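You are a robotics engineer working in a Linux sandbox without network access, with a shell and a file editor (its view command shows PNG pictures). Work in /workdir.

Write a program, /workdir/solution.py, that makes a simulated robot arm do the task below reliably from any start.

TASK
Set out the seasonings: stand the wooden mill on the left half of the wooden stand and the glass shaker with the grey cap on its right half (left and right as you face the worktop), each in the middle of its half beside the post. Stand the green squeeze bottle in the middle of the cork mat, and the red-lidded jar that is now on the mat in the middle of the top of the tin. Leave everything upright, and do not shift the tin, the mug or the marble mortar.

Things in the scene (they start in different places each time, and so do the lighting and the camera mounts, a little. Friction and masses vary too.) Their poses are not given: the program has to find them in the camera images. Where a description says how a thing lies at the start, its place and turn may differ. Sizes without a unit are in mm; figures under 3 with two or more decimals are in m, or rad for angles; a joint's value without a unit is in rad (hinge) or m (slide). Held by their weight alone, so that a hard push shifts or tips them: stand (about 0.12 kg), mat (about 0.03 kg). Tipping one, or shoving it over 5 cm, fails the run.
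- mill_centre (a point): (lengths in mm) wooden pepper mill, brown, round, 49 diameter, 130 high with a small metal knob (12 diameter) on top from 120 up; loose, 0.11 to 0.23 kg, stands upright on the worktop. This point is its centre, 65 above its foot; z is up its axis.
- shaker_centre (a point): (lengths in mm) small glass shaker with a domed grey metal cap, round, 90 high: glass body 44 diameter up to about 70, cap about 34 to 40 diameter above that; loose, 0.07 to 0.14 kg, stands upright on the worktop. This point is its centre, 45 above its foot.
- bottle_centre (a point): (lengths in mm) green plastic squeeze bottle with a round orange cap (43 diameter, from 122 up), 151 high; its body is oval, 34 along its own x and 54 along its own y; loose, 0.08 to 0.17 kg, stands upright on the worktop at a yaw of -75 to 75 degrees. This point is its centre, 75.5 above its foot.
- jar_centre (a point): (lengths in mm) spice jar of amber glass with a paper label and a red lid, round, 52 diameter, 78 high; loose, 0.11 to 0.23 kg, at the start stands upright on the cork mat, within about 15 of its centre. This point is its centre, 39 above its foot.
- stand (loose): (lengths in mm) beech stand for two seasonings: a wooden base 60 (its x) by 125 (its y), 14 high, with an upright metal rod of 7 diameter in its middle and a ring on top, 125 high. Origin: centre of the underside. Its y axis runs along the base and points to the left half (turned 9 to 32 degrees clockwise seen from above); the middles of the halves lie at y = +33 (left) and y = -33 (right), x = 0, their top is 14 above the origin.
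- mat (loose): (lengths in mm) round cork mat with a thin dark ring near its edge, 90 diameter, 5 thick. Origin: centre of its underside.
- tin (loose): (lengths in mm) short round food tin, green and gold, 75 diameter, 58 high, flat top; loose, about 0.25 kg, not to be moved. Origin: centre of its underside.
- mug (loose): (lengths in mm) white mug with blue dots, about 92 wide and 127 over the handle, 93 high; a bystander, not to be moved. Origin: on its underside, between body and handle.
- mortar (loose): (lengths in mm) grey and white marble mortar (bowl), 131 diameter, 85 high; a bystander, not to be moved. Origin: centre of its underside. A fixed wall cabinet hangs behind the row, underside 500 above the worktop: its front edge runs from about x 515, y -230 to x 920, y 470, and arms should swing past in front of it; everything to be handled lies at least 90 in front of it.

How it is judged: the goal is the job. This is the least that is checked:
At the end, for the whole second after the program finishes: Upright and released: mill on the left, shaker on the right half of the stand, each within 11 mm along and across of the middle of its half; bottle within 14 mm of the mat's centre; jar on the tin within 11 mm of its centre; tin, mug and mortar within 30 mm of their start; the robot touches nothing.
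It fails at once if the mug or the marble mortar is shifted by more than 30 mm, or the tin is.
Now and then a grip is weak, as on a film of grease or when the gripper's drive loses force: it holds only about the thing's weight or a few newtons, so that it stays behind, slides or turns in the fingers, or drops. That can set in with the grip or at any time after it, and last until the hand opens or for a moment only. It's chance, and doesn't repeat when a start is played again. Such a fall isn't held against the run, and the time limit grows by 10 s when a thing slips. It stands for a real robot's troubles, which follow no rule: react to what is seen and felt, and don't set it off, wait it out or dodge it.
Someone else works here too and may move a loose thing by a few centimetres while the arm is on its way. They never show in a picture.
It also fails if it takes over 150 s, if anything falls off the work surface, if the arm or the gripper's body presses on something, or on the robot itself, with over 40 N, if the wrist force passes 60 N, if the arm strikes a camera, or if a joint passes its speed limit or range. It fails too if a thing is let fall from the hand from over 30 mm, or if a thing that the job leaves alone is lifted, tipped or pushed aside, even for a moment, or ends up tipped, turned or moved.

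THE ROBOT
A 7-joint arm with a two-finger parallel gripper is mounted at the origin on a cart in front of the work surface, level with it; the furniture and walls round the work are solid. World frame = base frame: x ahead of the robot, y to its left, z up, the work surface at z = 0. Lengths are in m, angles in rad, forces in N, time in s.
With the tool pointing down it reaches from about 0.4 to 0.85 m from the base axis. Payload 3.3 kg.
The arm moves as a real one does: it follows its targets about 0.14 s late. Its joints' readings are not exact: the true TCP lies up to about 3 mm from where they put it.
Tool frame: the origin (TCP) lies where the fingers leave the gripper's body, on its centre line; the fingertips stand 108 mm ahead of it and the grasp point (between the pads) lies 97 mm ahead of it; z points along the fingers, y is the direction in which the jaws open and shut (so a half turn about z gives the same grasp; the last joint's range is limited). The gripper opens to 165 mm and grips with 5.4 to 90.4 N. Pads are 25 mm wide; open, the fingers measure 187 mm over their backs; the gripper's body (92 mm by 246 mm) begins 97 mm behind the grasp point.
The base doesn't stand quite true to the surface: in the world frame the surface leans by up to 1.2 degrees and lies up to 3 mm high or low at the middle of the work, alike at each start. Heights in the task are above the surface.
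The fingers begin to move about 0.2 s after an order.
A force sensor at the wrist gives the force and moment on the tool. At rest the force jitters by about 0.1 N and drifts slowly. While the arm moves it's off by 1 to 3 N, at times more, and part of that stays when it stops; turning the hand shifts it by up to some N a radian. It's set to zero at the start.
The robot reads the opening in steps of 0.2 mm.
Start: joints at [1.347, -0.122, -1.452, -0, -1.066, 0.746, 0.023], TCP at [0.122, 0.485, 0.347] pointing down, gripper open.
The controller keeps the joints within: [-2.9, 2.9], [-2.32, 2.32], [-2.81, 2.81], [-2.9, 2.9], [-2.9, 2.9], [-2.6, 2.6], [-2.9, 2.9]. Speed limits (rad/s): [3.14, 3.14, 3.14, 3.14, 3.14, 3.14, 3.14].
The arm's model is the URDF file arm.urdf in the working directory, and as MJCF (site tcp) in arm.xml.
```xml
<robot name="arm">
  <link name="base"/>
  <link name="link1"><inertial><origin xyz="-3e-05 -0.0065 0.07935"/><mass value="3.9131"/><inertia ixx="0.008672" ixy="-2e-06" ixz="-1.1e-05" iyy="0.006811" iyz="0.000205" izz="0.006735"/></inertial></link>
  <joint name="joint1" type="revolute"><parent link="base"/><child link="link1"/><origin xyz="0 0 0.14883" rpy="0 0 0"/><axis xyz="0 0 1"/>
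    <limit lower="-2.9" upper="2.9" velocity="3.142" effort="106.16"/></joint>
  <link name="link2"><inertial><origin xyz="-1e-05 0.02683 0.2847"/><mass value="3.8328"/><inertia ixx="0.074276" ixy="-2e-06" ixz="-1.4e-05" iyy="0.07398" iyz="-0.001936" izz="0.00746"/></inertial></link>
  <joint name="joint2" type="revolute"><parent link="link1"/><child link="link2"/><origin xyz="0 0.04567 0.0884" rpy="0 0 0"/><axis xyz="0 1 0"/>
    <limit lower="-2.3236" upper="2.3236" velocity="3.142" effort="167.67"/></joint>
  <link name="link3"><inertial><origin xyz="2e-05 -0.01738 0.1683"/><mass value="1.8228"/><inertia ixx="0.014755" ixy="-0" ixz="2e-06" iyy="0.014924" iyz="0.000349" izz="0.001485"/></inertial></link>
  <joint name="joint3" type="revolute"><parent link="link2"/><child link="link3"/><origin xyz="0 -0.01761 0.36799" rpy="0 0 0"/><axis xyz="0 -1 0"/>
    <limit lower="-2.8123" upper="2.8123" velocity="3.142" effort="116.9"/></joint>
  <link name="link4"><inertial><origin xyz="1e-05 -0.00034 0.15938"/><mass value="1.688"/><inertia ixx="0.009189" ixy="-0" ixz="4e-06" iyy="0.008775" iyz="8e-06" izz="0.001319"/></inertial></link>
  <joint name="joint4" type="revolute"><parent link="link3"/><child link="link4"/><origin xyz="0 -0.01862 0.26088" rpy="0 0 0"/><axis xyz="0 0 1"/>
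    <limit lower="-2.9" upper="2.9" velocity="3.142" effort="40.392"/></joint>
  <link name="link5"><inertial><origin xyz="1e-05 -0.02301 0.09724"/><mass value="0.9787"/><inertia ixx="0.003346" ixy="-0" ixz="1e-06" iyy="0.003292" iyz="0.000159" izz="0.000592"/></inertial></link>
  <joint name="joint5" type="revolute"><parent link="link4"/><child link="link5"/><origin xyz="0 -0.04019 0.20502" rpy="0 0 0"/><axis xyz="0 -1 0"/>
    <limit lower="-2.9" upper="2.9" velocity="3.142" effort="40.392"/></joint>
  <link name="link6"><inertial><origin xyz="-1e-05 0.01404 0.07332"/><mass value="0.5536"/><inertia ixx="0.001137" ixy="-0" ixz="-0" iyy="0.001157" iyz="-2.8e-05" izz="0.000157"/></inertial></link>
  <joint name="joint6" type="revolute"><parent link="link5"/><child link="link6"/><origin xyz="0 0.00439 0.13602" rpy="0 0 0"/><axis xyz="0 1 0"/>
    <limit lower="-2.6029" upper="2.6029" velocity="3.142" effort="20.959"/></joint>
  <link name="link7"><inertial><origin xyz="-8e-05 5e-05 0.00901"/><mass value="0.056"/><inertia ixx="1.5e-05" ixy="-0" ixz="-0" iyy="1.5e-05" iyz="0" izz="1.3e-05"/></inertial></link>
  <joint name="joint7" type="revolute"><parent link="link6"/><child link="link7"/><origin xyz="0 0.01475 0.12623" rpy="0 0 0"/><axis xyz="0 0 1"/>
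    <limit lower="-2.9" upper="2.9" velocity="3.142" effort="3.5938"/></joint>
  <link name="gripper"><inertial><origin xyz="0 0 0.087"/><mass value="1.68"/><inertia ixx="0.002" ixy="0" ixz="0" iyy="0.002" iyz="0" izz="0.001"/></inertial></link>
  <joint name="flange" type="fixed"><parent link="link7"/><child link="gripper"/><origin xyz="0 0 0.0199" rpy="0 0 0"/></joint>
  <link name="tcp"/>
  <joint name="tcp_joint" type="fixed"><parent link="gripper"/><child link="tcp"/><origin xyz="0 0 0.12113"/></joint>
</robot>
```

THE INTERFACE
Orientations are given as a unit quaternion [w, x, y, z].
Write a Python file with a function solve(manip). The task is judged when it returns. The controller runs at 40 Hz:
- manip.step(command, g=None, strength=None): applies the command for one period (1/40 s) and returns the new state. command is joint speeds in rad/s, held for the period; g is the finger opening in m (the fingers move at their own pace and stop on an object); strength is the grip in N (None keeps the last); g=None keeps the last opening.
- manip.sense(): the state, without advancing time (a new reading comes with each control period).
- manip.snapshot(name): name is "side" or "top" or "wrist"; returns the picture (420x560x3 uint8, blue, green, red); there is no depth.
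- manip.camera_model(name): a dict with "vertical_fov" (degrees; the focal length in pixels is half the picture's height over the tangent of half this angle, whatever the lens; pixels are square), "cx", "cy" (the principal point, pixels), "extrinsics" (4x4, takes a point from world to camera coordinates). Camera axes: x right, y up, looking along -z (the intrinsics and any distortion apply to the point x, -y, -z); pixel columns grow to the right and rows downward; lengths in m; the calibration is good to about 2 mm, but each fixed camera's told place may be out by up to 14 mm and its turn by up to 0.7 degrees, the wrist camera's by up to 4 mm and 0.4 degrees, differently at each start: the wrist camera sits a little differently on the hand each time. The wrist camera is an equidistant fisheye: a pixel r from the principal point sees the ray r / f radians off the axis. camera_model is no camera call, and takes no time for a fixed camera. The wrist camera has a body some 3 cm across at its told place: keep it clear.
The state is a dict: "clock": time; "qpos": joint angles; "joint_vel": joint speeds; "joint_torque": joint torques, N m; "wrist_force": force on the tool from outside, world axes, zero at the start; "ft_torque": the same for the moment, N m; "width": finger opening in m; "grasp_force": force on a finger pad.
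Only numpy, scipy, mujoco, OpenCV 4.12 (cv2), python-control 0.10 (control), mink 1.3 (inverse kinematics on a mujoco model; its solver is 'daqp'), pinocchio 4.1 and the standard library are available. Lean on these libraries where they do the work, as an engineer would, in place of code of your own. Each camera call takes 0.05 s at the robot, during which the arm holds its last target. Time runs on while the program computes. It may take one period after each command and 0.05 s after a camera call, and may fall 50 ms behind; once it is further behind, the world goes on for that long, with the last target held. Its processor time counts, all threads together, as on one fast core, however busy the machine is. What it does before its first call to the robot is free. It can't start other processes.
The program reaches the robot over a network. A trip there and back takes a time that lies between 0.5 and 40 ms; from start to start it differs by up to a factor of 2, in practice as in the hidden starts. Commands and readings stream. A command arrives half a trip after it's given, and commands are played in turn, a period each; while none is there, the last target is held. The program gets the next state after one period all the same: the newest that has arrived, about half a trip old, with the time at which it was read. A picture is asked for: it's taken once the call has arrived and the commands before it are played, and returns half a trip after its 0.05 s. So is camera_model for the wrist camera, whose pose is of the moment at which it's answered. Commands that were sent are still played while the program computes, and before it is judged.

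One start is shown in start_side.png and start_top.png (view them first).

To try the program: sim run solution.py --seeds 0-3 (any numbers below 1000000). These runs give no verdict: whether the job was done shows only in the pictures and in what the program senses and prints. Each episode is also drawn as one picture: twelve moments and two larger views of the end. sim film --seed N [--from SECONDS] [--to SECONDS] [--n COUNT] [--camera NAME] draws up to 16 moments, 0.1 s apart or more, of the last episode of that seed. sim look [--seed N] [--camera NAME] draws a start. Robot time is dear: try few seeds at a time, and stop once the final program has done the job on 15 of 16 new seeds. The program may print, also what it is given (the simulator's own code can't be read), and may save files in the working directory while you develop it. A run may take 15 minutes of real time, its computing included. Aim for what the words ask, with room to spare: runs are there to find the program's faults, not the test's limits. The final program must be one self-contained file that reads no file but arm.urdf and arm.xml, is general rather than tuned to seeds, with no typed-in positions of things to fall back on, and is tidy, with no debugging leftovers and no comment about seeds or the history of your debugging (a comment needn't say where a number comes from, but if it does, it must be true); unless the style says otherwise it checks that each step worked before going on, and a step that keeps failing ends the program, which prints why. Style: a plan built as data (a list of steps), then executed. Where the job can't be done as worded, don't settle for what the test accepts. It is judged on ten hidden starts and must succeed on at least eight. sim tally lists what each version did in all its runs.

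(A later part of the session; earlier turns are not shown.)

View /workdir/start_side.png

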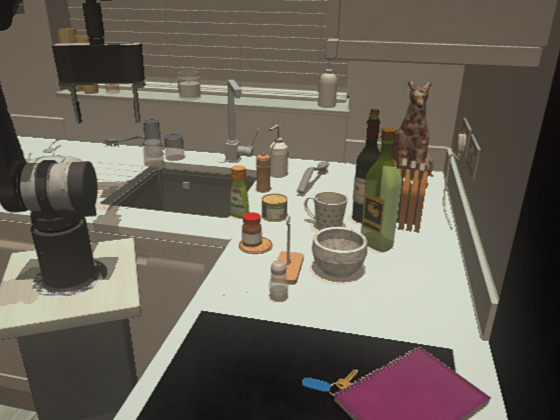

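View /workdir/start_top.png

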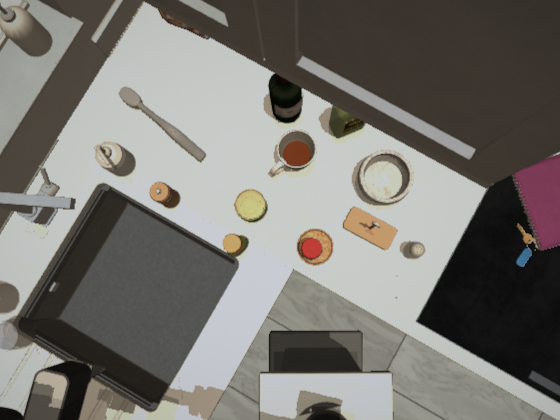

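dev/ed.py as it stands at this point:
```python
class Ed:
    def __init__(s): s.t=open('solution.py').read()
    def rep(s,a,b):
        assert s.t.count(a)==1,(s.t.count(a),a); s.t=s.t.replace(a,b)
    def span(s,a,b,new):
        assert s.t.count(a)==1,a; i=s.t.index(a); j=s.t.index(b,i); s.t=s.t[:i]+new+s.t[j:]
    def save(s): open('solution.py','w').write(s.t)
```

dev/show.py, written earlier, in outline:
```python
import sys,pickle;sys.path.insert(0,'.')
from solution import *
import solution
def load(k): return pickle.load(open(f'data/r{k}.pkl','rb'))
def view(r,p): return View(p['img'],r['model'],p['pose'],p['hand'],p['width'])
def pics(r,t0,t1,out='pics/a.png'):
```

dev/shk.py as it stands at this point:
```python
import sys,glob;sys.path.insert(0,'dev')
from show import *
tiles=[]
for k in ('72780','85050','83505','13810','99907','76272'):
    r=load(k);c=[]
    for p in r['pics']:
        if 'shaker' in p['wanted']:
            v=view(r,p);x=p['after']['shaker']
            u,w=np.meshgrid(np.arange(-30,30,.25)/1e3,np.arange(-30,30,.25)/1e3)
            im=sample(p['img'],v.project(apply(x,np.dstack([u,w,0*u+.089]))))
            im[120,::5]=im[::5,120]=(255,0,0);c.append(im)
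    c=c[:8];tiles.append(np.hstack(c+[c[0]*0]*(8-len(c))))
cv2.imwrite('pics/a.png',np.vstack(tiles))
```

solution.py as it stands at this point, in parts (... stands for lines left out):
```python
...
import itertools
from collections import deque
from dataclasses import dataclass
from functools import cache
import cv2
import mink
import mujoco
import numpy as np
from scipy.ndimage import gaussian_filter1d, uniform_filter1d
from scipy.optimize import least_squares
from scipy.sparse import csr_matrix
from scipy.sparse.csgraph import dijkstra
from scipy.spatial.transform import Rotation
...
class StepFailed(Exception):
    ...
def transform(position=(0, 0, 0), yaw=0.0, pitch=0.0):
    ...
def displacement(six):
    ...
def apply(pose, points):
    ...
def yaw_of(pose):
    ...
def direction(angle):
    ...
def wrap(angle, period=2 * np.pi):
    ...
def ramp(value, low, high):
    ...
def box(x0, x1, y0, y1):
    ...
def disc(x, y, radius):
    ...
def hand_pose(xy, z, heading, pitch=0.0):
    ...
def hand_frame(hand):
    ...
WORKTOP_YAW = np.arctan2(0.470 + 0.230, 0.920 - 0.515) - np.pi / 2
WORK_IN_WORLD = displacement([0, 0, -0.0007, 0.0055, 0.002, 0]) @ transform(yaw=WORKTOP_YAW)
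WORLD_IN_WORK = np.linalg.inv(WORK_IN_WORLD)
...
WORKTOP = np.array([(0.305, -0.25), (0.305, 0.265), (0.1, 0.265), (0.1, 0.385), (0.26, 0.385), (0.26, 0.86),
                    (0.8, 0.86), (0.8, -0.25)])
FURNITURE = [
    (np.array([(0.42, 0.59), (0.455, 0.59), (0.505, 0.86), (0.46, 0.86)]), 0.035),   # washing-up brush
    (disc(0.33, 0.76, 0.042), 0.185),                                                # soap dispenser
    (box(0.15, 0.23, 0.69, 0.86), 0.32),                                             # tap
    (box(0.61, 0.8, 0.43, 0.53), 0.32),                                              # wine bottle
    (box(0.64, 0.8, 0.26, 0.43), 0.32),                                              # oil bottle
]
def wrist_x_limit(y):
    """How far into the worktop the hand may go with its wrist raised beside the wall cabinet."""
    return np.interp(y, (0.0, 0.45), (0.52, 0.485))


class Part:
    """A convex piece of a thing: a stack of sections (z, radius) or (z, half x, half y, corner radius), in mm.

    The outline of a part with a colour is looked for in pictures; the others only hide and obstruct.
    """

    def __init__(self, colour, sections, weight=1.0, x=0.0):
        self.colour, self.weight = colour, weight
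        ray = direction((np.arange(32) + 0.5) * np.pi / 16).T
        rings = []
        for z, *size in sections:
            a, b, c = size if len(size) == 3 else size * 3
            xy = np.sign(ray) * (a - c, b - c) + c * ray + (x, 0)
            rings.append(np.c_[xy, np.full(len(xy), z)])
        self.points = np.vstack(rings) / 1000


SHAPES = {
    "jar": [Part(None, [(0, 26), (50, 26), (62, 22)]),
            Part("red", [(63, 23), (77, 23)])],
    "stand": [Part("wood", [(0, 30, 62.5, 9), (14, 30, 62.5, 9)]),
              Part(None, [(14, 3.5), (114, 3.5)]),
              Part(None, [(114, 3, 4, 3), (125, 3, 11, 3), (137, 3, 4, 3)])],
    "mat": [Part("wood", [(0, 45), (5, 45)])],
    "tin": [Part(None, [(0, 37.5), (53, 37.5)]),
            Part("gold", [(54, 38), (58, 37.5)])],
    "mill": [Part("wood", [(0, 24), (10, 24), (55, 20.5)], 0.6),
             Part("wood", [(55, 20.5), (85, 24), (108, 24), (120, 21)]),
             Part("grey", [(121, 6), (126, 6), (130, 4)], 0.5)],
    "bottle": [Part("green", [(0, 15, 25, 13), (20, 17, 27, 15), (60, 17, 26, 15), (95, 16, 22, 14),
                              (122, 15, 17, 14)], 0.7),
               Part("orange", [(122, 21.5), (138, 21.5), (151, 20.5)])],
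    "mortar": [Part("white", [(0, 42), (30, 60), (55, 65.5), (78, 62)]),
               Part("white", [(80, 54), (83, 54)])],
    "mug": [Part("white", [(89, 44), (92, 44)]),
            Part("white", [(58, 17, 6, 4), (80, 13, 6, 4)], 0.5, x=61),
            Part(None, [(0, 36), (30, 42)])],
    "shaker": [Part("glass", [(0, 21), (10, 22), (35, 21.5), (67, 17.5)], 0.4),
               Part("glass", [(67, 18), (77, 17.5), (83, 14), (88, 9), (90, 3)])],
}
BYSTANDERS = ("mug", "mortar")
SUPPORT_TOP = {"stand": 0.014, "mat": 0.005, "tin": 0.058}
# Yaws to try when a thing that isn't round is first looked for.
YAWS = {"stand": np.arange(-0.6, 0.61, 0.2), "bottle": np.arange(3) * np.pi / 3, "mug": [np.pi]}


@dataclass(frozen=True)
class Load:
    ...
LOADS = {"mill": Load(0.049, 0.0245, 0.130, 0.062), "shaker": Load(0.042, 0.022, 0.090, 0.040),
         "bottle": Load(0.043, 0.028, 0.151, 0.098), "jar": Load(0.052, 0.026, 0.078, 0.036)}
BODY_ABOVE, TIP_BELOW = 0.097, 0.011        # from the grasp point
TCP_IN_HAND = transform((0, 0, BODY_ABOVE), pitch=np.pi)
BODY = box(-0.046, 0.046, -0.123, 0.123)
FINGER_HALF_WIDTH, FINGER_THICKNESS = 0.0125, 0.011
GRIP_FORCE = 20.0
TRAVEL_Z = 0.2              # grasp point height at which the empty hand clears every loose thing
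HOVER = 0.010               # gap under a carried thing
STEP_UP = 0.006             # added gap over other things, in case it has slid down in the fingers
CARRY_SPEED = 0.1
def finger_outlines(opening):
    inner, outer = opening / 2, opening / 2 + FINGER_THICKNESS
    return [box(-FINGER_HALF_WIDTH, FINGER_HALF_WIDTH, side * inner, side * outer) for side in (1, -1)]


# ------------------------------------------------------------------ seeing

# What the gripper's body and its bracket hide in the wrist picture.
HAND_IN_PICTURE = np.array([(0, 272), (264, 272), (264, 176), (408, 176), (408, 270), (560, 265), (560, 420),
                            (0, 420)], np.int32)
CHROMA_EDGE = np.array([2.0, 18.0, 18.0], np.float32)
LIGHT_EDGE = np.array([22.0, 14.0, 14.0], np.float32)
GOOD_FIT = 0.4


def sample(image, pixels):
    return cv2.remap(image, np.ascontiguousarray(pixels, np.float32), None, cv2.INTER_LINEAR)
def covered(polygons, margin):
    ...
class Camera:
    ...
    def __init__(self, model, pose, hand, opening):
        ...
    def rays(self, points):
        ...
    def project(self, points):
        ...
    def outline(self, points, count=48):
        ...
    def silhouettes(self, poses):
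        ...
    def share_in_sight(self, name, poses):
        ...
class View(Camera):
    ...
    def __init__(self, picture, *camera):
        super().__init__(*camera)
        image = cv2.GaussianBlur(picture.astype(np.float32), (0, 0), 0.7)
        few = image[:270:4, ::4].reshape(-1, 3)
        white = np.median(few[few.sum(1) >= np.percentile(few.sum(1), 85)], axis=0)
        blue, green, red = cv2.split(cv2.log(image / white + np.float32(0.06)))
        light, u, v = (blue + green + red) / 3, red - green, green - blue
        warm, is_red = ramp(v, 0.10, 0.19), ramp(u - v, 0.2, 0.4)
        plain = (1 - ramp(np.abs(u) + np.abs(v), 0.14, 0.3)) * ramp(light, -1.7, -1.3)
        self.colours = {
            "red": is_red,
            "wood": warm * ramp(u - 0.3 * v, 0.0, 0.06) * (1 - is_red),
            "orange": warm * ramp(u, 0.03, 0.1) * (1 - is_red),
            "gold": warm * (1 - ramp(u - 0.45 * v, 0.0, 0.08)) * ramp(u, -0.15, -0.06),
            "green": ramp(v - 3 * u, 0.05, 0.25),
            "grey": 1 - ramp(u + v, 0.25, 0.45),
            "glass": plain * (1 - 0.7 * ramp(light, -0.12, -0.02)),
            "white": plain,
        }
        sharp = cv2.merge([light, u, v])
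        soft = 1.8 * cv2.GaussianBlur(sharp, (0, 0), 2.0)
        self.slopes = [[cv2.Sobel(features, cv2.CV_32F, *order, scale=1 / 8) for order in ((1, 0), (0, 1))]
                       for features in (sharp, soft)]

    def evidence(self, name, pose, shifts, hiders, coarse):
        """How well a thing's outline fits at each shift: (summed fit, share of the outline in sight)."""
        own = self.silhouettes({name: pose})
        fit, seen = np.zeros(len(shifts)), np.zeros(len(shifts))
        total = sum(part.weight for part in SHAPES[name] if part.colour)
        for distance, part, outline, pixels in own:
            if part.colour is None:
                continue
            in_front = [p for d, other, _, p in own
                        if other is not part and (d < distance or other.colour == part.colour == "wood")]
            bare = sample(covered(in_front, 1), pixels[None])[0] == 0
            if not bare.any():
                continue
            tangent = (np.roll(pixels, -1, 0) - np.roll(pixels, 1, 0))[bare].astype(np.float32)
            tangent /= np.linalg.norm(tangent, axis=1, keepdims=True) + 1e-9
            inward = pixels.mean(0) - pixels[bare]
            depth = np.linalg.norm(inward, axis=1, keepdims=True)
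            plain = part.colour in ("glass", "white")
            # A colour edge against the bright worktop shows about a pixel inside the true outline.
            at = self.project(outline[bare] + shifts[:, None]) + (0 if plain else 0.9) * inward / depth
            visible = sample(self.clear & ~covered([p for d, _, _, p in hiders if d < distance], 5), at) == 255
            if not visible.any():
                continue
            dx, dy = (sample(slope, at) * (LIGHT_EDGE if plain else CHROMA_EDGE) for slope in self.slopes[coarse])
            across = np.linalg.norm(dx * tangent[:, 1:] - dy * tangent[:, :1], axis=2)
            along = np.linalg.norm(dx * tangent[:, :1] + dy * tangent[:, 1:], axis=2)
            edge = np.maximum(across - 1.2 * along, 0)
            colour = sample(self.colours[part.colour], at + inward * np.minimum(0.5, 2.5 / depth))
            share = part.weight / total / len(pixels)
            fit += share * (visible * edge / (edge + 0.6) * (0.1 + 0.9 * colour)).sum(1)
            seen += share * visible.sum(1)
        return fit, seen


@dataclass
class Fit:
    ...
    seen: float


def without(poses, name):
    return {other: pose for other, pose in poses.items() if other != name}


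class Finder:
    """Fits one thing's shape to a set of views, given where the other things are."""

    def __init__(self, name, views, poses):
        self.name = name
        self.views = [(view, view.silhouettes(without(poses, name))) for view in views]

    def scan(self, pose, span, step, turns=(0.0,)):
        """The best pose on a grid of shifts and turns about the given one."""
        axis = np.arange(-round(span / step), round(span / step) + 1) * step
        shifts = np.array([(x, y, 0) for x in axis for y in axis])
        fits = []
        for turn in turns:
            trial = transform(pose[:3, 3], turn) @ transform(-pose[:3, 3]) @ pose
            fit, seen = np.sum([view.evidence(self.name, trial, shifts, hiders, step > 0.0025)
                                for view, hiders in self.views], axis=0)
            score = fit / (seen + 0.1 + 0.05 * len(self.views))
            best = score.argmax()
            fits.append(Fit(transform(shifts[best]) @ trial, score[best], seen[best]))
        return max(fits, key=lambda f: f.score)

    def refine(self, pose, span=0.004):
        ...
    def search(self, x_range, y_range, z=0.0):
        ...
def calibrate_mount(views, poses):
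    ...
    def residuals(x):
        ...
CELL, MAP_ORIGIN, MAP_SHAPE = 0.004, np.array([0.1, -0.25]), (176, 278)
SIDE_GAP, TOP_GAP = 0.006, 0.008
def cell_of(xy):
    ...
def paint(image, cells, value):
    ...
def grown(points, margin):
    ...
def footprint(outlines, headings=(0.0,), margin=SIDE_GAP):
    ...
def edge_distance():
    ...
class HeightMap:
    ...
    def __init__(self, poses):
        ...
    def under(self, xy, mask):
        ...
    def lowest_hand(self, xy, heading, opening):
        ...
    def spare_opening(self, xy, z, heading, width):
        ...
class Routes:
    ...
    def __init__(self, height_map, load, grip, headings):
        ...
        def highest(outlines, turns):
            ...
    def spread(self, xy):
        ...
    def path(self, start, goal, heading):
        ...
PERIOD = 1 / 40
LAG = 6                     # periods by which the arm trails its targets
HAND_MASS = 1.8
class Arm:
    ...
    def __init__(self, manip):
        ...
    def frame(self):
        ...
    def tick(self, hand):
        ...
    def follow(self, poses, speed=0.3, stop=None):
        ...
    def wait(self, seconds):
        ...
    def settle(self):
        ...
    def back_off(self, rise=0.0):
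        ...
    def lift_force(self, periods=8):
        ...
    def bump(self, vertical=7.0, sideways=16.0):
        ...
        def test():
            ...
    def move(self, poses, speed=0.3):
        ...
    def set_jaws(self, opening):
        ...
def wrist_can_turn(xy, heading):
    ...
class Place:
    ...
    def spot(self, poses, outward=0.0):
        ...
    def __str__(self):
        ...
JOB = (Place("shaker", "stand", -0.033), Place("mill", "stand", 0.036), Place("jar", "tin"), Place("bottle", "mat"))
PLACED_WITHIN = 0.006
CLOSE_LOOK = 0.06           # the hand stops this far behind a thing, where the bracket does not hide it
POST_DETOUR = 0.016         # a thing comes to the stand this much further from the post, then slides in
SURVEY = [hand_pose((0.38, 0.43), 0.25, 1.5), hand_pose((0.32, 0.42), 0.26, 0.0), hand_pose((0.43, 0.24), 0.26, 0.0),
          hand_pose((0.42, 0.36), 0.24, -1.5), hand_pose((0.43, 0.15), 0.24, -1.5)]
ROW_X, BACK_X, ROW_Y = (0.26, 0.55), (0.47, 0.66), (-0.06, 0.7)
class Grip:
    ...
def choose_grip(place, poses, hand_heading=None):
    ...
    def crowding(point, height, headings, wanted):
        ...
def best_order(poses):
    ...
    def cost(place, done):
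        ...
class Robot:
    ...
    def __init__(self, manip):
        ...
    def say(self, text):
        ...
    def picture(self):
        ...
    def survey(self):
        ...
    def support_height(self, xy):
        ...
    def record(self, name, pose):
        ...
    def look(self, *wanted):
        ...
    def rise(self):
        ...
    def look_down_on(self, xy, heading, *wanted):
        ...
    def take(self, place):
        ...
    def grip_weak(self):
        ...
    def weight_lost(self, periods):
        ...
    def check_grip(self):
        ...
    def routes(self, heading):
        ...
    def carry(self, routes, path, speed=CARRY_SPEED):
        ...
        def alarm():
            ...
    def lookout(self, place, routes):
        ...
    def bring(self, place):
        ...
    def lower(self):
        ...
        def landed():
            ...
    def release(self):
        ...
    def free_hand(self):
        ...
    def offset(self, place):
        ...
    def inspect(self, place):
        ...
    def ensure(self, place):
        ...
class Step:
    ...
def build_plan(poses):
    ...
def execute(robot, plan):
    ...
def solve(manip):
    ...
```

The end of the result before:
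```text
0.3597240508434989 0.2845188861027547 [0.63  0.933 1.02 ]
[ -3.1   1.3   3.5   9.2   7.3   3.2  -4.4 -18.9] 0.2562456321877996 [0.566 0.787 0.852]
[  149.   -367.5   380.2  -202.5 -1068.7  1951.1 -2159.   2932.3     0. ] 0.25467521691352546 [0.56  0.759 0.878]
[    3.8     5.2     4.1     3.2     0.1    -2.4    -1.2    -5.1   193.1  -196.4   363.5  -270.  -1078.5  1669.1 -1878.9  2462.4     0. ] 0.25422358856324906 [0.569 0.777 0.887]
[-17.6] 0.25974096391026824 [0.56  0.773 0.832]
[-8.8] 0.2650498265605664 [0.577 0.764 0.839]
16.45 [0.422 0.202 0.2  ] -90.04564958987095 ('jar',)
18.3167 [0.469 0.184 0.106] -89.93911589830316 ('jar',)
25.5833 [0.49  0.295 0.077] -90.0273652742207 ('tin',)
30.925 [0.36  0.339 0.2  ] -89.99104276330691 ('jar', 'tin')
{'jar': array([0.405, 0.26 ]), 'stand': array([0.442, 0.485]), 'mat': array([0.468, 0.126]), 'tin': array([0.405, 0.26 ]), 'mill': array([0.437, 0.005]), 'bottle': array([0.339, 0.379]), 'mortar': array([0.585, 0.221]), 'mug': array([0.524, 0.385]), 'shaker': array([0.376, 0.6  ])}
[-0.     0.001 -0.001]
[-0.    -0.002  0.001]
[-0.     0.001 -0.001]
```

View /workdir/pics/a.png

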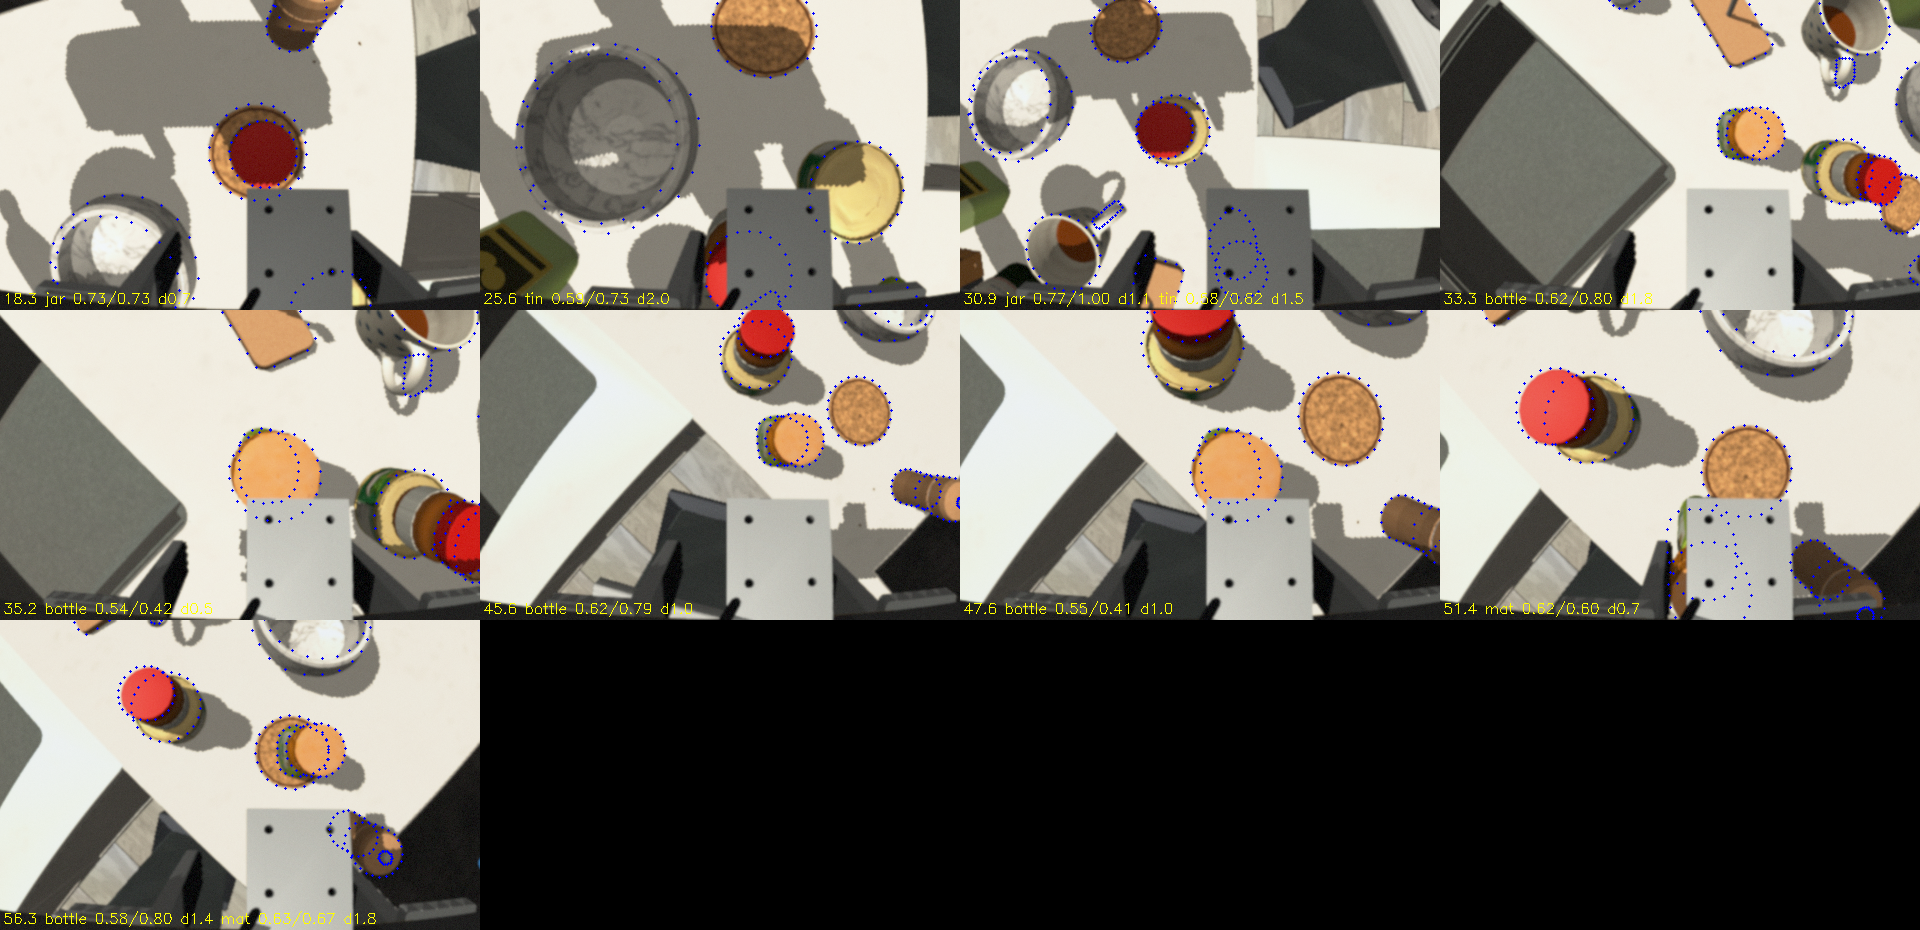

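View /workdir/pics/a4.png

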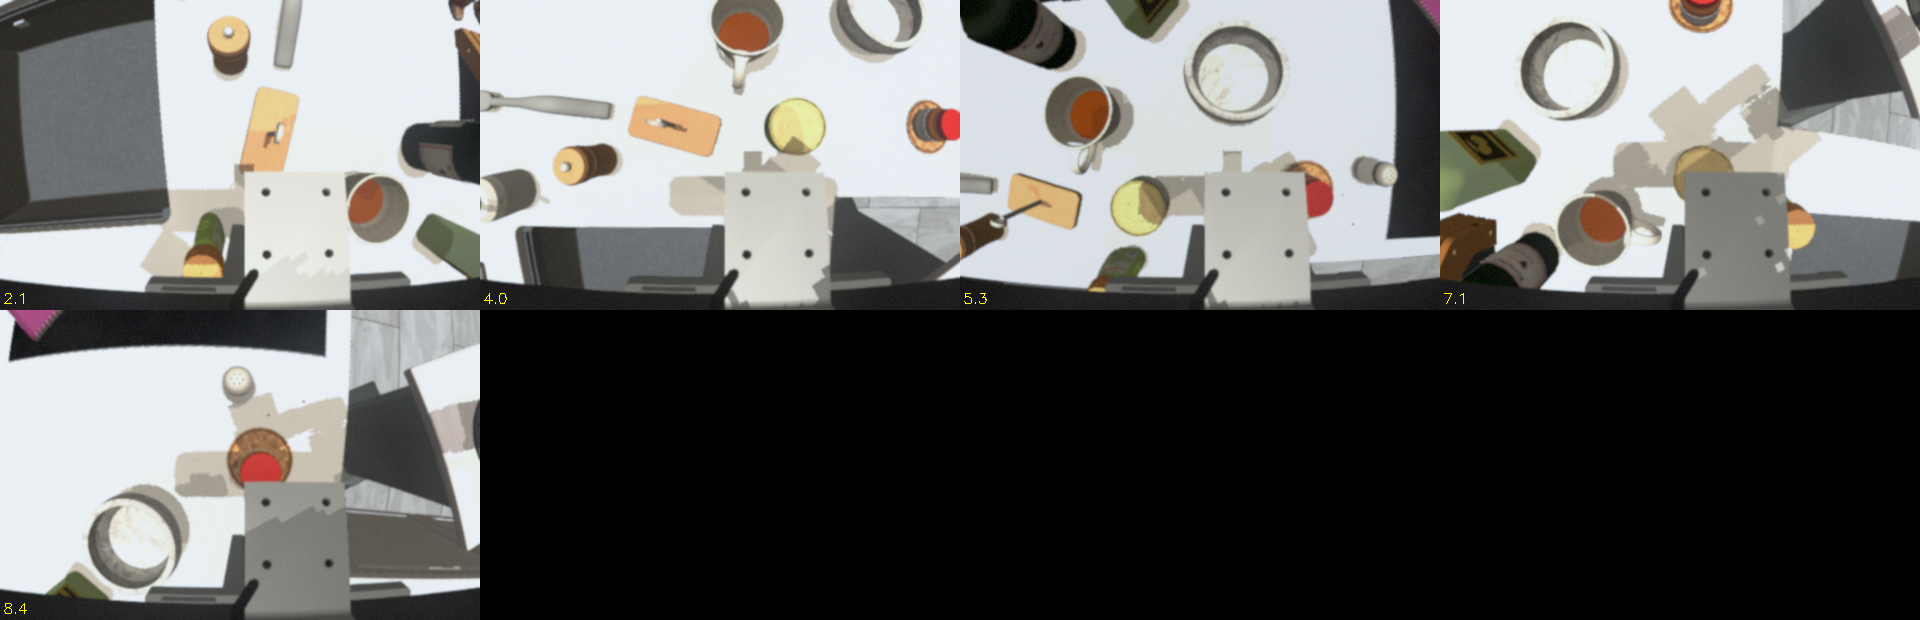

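```bash
cd /workdir; python - <<'E'
import sys;sys.path.insert(0,'dev')
from ed import Ed
e=Ed()
e.span('HAND_IN_PICTURE =','CHROMA_EDGE','''HAND_IN_PICTURE = np.array([(0, 265), (262, 265), (262, 162), (414, 162), (414, 262), (560, 258), (560, 420),
                            (0, 420)], np.int32)
''')
e.span('        plain = (1 - ramp(np.abs(u)','        self.colours','''        plain = (1 - ramp(np.abs(u) + np.abs(v), 0.3, 0.48)) * ramp(light, -1.7, -1.3)
''')
e.span('            "glass": plain','        }\n        sharp','''            "plain": plain,
''')
e.t=e.t.replace('Part("glass"','Part("plain"').replace('Part("white"','Part("plain"')
e.rep('plain = part.colour in ("glass", "white")','plain = part.colour == "plain"')
e.rep('''        sharp = cv2.merge''','''        dents = cv2.morphologyEx(light, cv2.MORPH_BLACKHAT, cv2.getStructuringElement(cv2.MORPH_ELLIPSE, (5, 5)))
        self.dots = cv2.GaussianBlur(dents / (dents + 0.04), (0, 0), 0.6)
        sharp = cv2.merge''')
e.rep('''        return fit, seen


@dataclass
class Fit''','''        if name == "shaker" and not coarse:
            at = self.project(apply(pose, SHAKER_HOLES) + shifts[:, None])
            visible = (sample(self.clear & ~covered([p for *_, p in hiders], 1), at) == 255).all(1)
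            dots = sample(self.dots, at)
            holes, between = dots[:, 1:].reshape(len(shifts), 6, -1), np.roll(dots[:, 1:], 3, 1).reshape(len(shifts), 6, -1)
            contrast = ((holes - between).mean(1).max(1) * 6 + dots[:, 0] - np.median(dots, axis=1)) / 7
            fit += 0.5 * visible * np.clip(2.5 * contrast, 0, 1)
            seen += 0.5 * visible
        return fit, seen


@dataclass
class Fit''')
e.rep('BYSTANDERS = (','''# The middle hole in the shaker's cap, and 36 places on the circle of the six others.
SHAKER_HOLES = np.c_[np.vstack([(0, 0), 0.006 * direction(np.arange(36) * np.pi / 18).T]), np.full(37, 0.089)]
BYSTANDERS = (''')
e.rep('''        self.views = [(view, view.silhouettes(without(poses, name))) for view in views]
''','''        self.views = [(view, view.silhouettes(without(poses, name))) for view in views]
        self.neighbours = [(pose[:3, 3], 0.7 * (narrowest(name) + narrowest(other)))
                           for other, pose in without(poses, name).items()
                           if not ({name, other} & LOADS.keys() and {name, other} & SUPPORT_TOP.keys())]
''')
e.rep('''            best = score.argmax()
''','''            for centre, distance in self.neighbours:
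                score[np.linalg.norm((trial[:3, 3] + shifts - centre)[:, :2], axis=1) < distance] = 0
            best = score.argmax()
''')
e.rep('''class Finder:''','''def narrowest(name):
    """Half a thing's width where it is narrowest, seen from above."""
    return np.vstack([part.points for part in SHAPES[name]]).max(0)[:2].min()


class Finder:''')
e.save()
E
cat > dev/reg.py <<'E'
import sys,time;sys.path.insert(0,'dev')
from show import *
def survey(k):
    r=load(k);V=[view(r,p) for p in r['pics'] if 'after' not in p];P={};line=k;t=time.time()
    ref=[p for p in r['pics'] if 'after' in p][0]['before']
    for n in SHAPES:
        F=Finder(n,V,P);rng=BACK_X if n in BYSTANDERS else ROW_X
        f=F.search(rng,ROW_Y,.005*(n=='jar'));F.neighbours.append((f.pose[:3,3],.04 if n!='stand' else .08));g=F.search(rng,ROW_Y,.005*(n=='jar'));P[n]=f.pose
        d=np.linalg.norm((f.pose-ref[n])[:2,3])*1e3
        line+=f' {n} {f.score:.2f}/{g.score:.2f} s{f.seen:.1f}'+(f' D{d:.0f}' if d>5 else '')
    return line
def looks(k):
    r=load(k);out={}
    for p in r['pics']:
        for n in p['wanted']:
            f=Finder(n,[view(r,p)],p['after']).refine(p['after'][n]);out.setdefault(n,[]).append(f.score)
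    return k+' '+' '.join(f'{n} {min(s):.2f}' for n,s in sorted(out.items()))
if __name__=='__main__':
    from multiprocessing import Pool
    with Pool(4) as P: print('\n'.join(P.map(globals()[sys.argv[1]],sys.argv[2:])))
E
export OMP_NUM_THREADS=1; K="72780 85050 83505 13810 99907 76272"; python dev/reg.py survey $K; python dev/reg.py looks $K
sed -i "s/x=p\['after'\]\['shaker'\]/f=Finder('shaker',[v],p['after']).refine(p['after']['shaker']);x=f.pose/; s/c.append(im)/cv2.putText(im,f'{f.score:.2f}',(0,20),0,.6,(0,0,255));c.append(im)/" dev/shk.py; python dev/shk.py
```

View /workdir/pics/a.png

```text
72780 jar 0.79/0.05 s2.7 stand 0.62/0.17 s2.0 mat 0.62/0.26 s1.9 tin 0.57/0.10 s1.7 mill 0.47/0.17 s0.9 bottle 0.54/0.14 s1.9 mortar 0.47/0.22 s3.1 mug 0.51/0.21 s3.1 shaker 0.53/0.25 s4.2
85050 jar 0.72/0.05 s3.0 stand 0.59/0.18 s2.1 mat 0.61/0.20 s2.1 tin 0.53/0.10 s2.4 mill 0.46/0.13 s1.6 bottle 0.44/0.16 s1.9 mortar 0.51/0.24 s3.1 mug 0.49/0.23 s3.0 shaker 0.54/0.16 s1.4
83505 jar 0.75/0.05 s2.4 stand 0.64/0.20 s2.6 mat 0.64/0.23 s2.5 tin 0.58/0.12 s2.2 mill 0.50/0.11 s1.7 bottle 0.43/0.18 s0.5 mortar 0.56/0.23 s3.2 mug 0.55/0.20 s3.1 shaker 0.44/0.26 s4.2
13810 jar 0.76/0.04 s2.5 stand 0.61/0.18 s2.6 mat 0.66/0.10 s2.2 tin 0.58/0.15 s2.9 mill 0.38/0.13 s2.0 bottle 0.42/0.12 s0.5 mortar 0.48/0.25 s3.2 D9 mug 0.52/0.21 s3.2 shaker 0.59/0.23 s3.3
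99907 jar 0.65/0.07 s1.7 stand 0.58/0.18 s2.6 mat 0.61/0.27 s1.8 tin 0.56/0.19 s2.3 mill 0.51/0.09 s2.2 bottle 0.36/0.14 s0.5 mortar 0.44/0.22 s3.2 D7 mug 0.43/0.25 s3.0 D178 shaker 0.53/0.27 s3.3
76272 jar 0.69/0.04 s2.4 stand 0.41/0.20 s2.4 mat 0.53/0.26 s1.5 tin 0.51/0.18 s2.8 D6 mill 0.46/0.16 s0.8 D5 bottle 0.47/0.14 s1.9 D5 mortar 0.48/0.24 s3.2 D5 mug 0.39/0.24 s3.2 D145 shaker 0.51/0.24 s3.2 D5
72780 bottle 0.39 jar 0.69 mat 0.58 mill 0.40 shaker 0.52 stand 0.39 tin 0.50
85050 bottle 0.35 jar 0.67 mat 0.51 mill 0.42 shaker 0.46 stand 0.30 tin 0.33
83505 bottle 0.51 jar 0.70 mat 0.60 mill 0.43 shaker 0.41 stand 0.45 tin 0.55
13810 bottle 0.50 jar 0.67 mat 0.59 mill 0.42 shaker 0.51 stand 0.48 tin 0.55
99907 bottle 0.42 jar 0.68 mat 0.59 mill 0.47 shaker 0.48 stand 0.49 tin 0.55
76272 jar 0.70 mill 0.49 shaker 0.47 stand 0.45 tin 0.60
```

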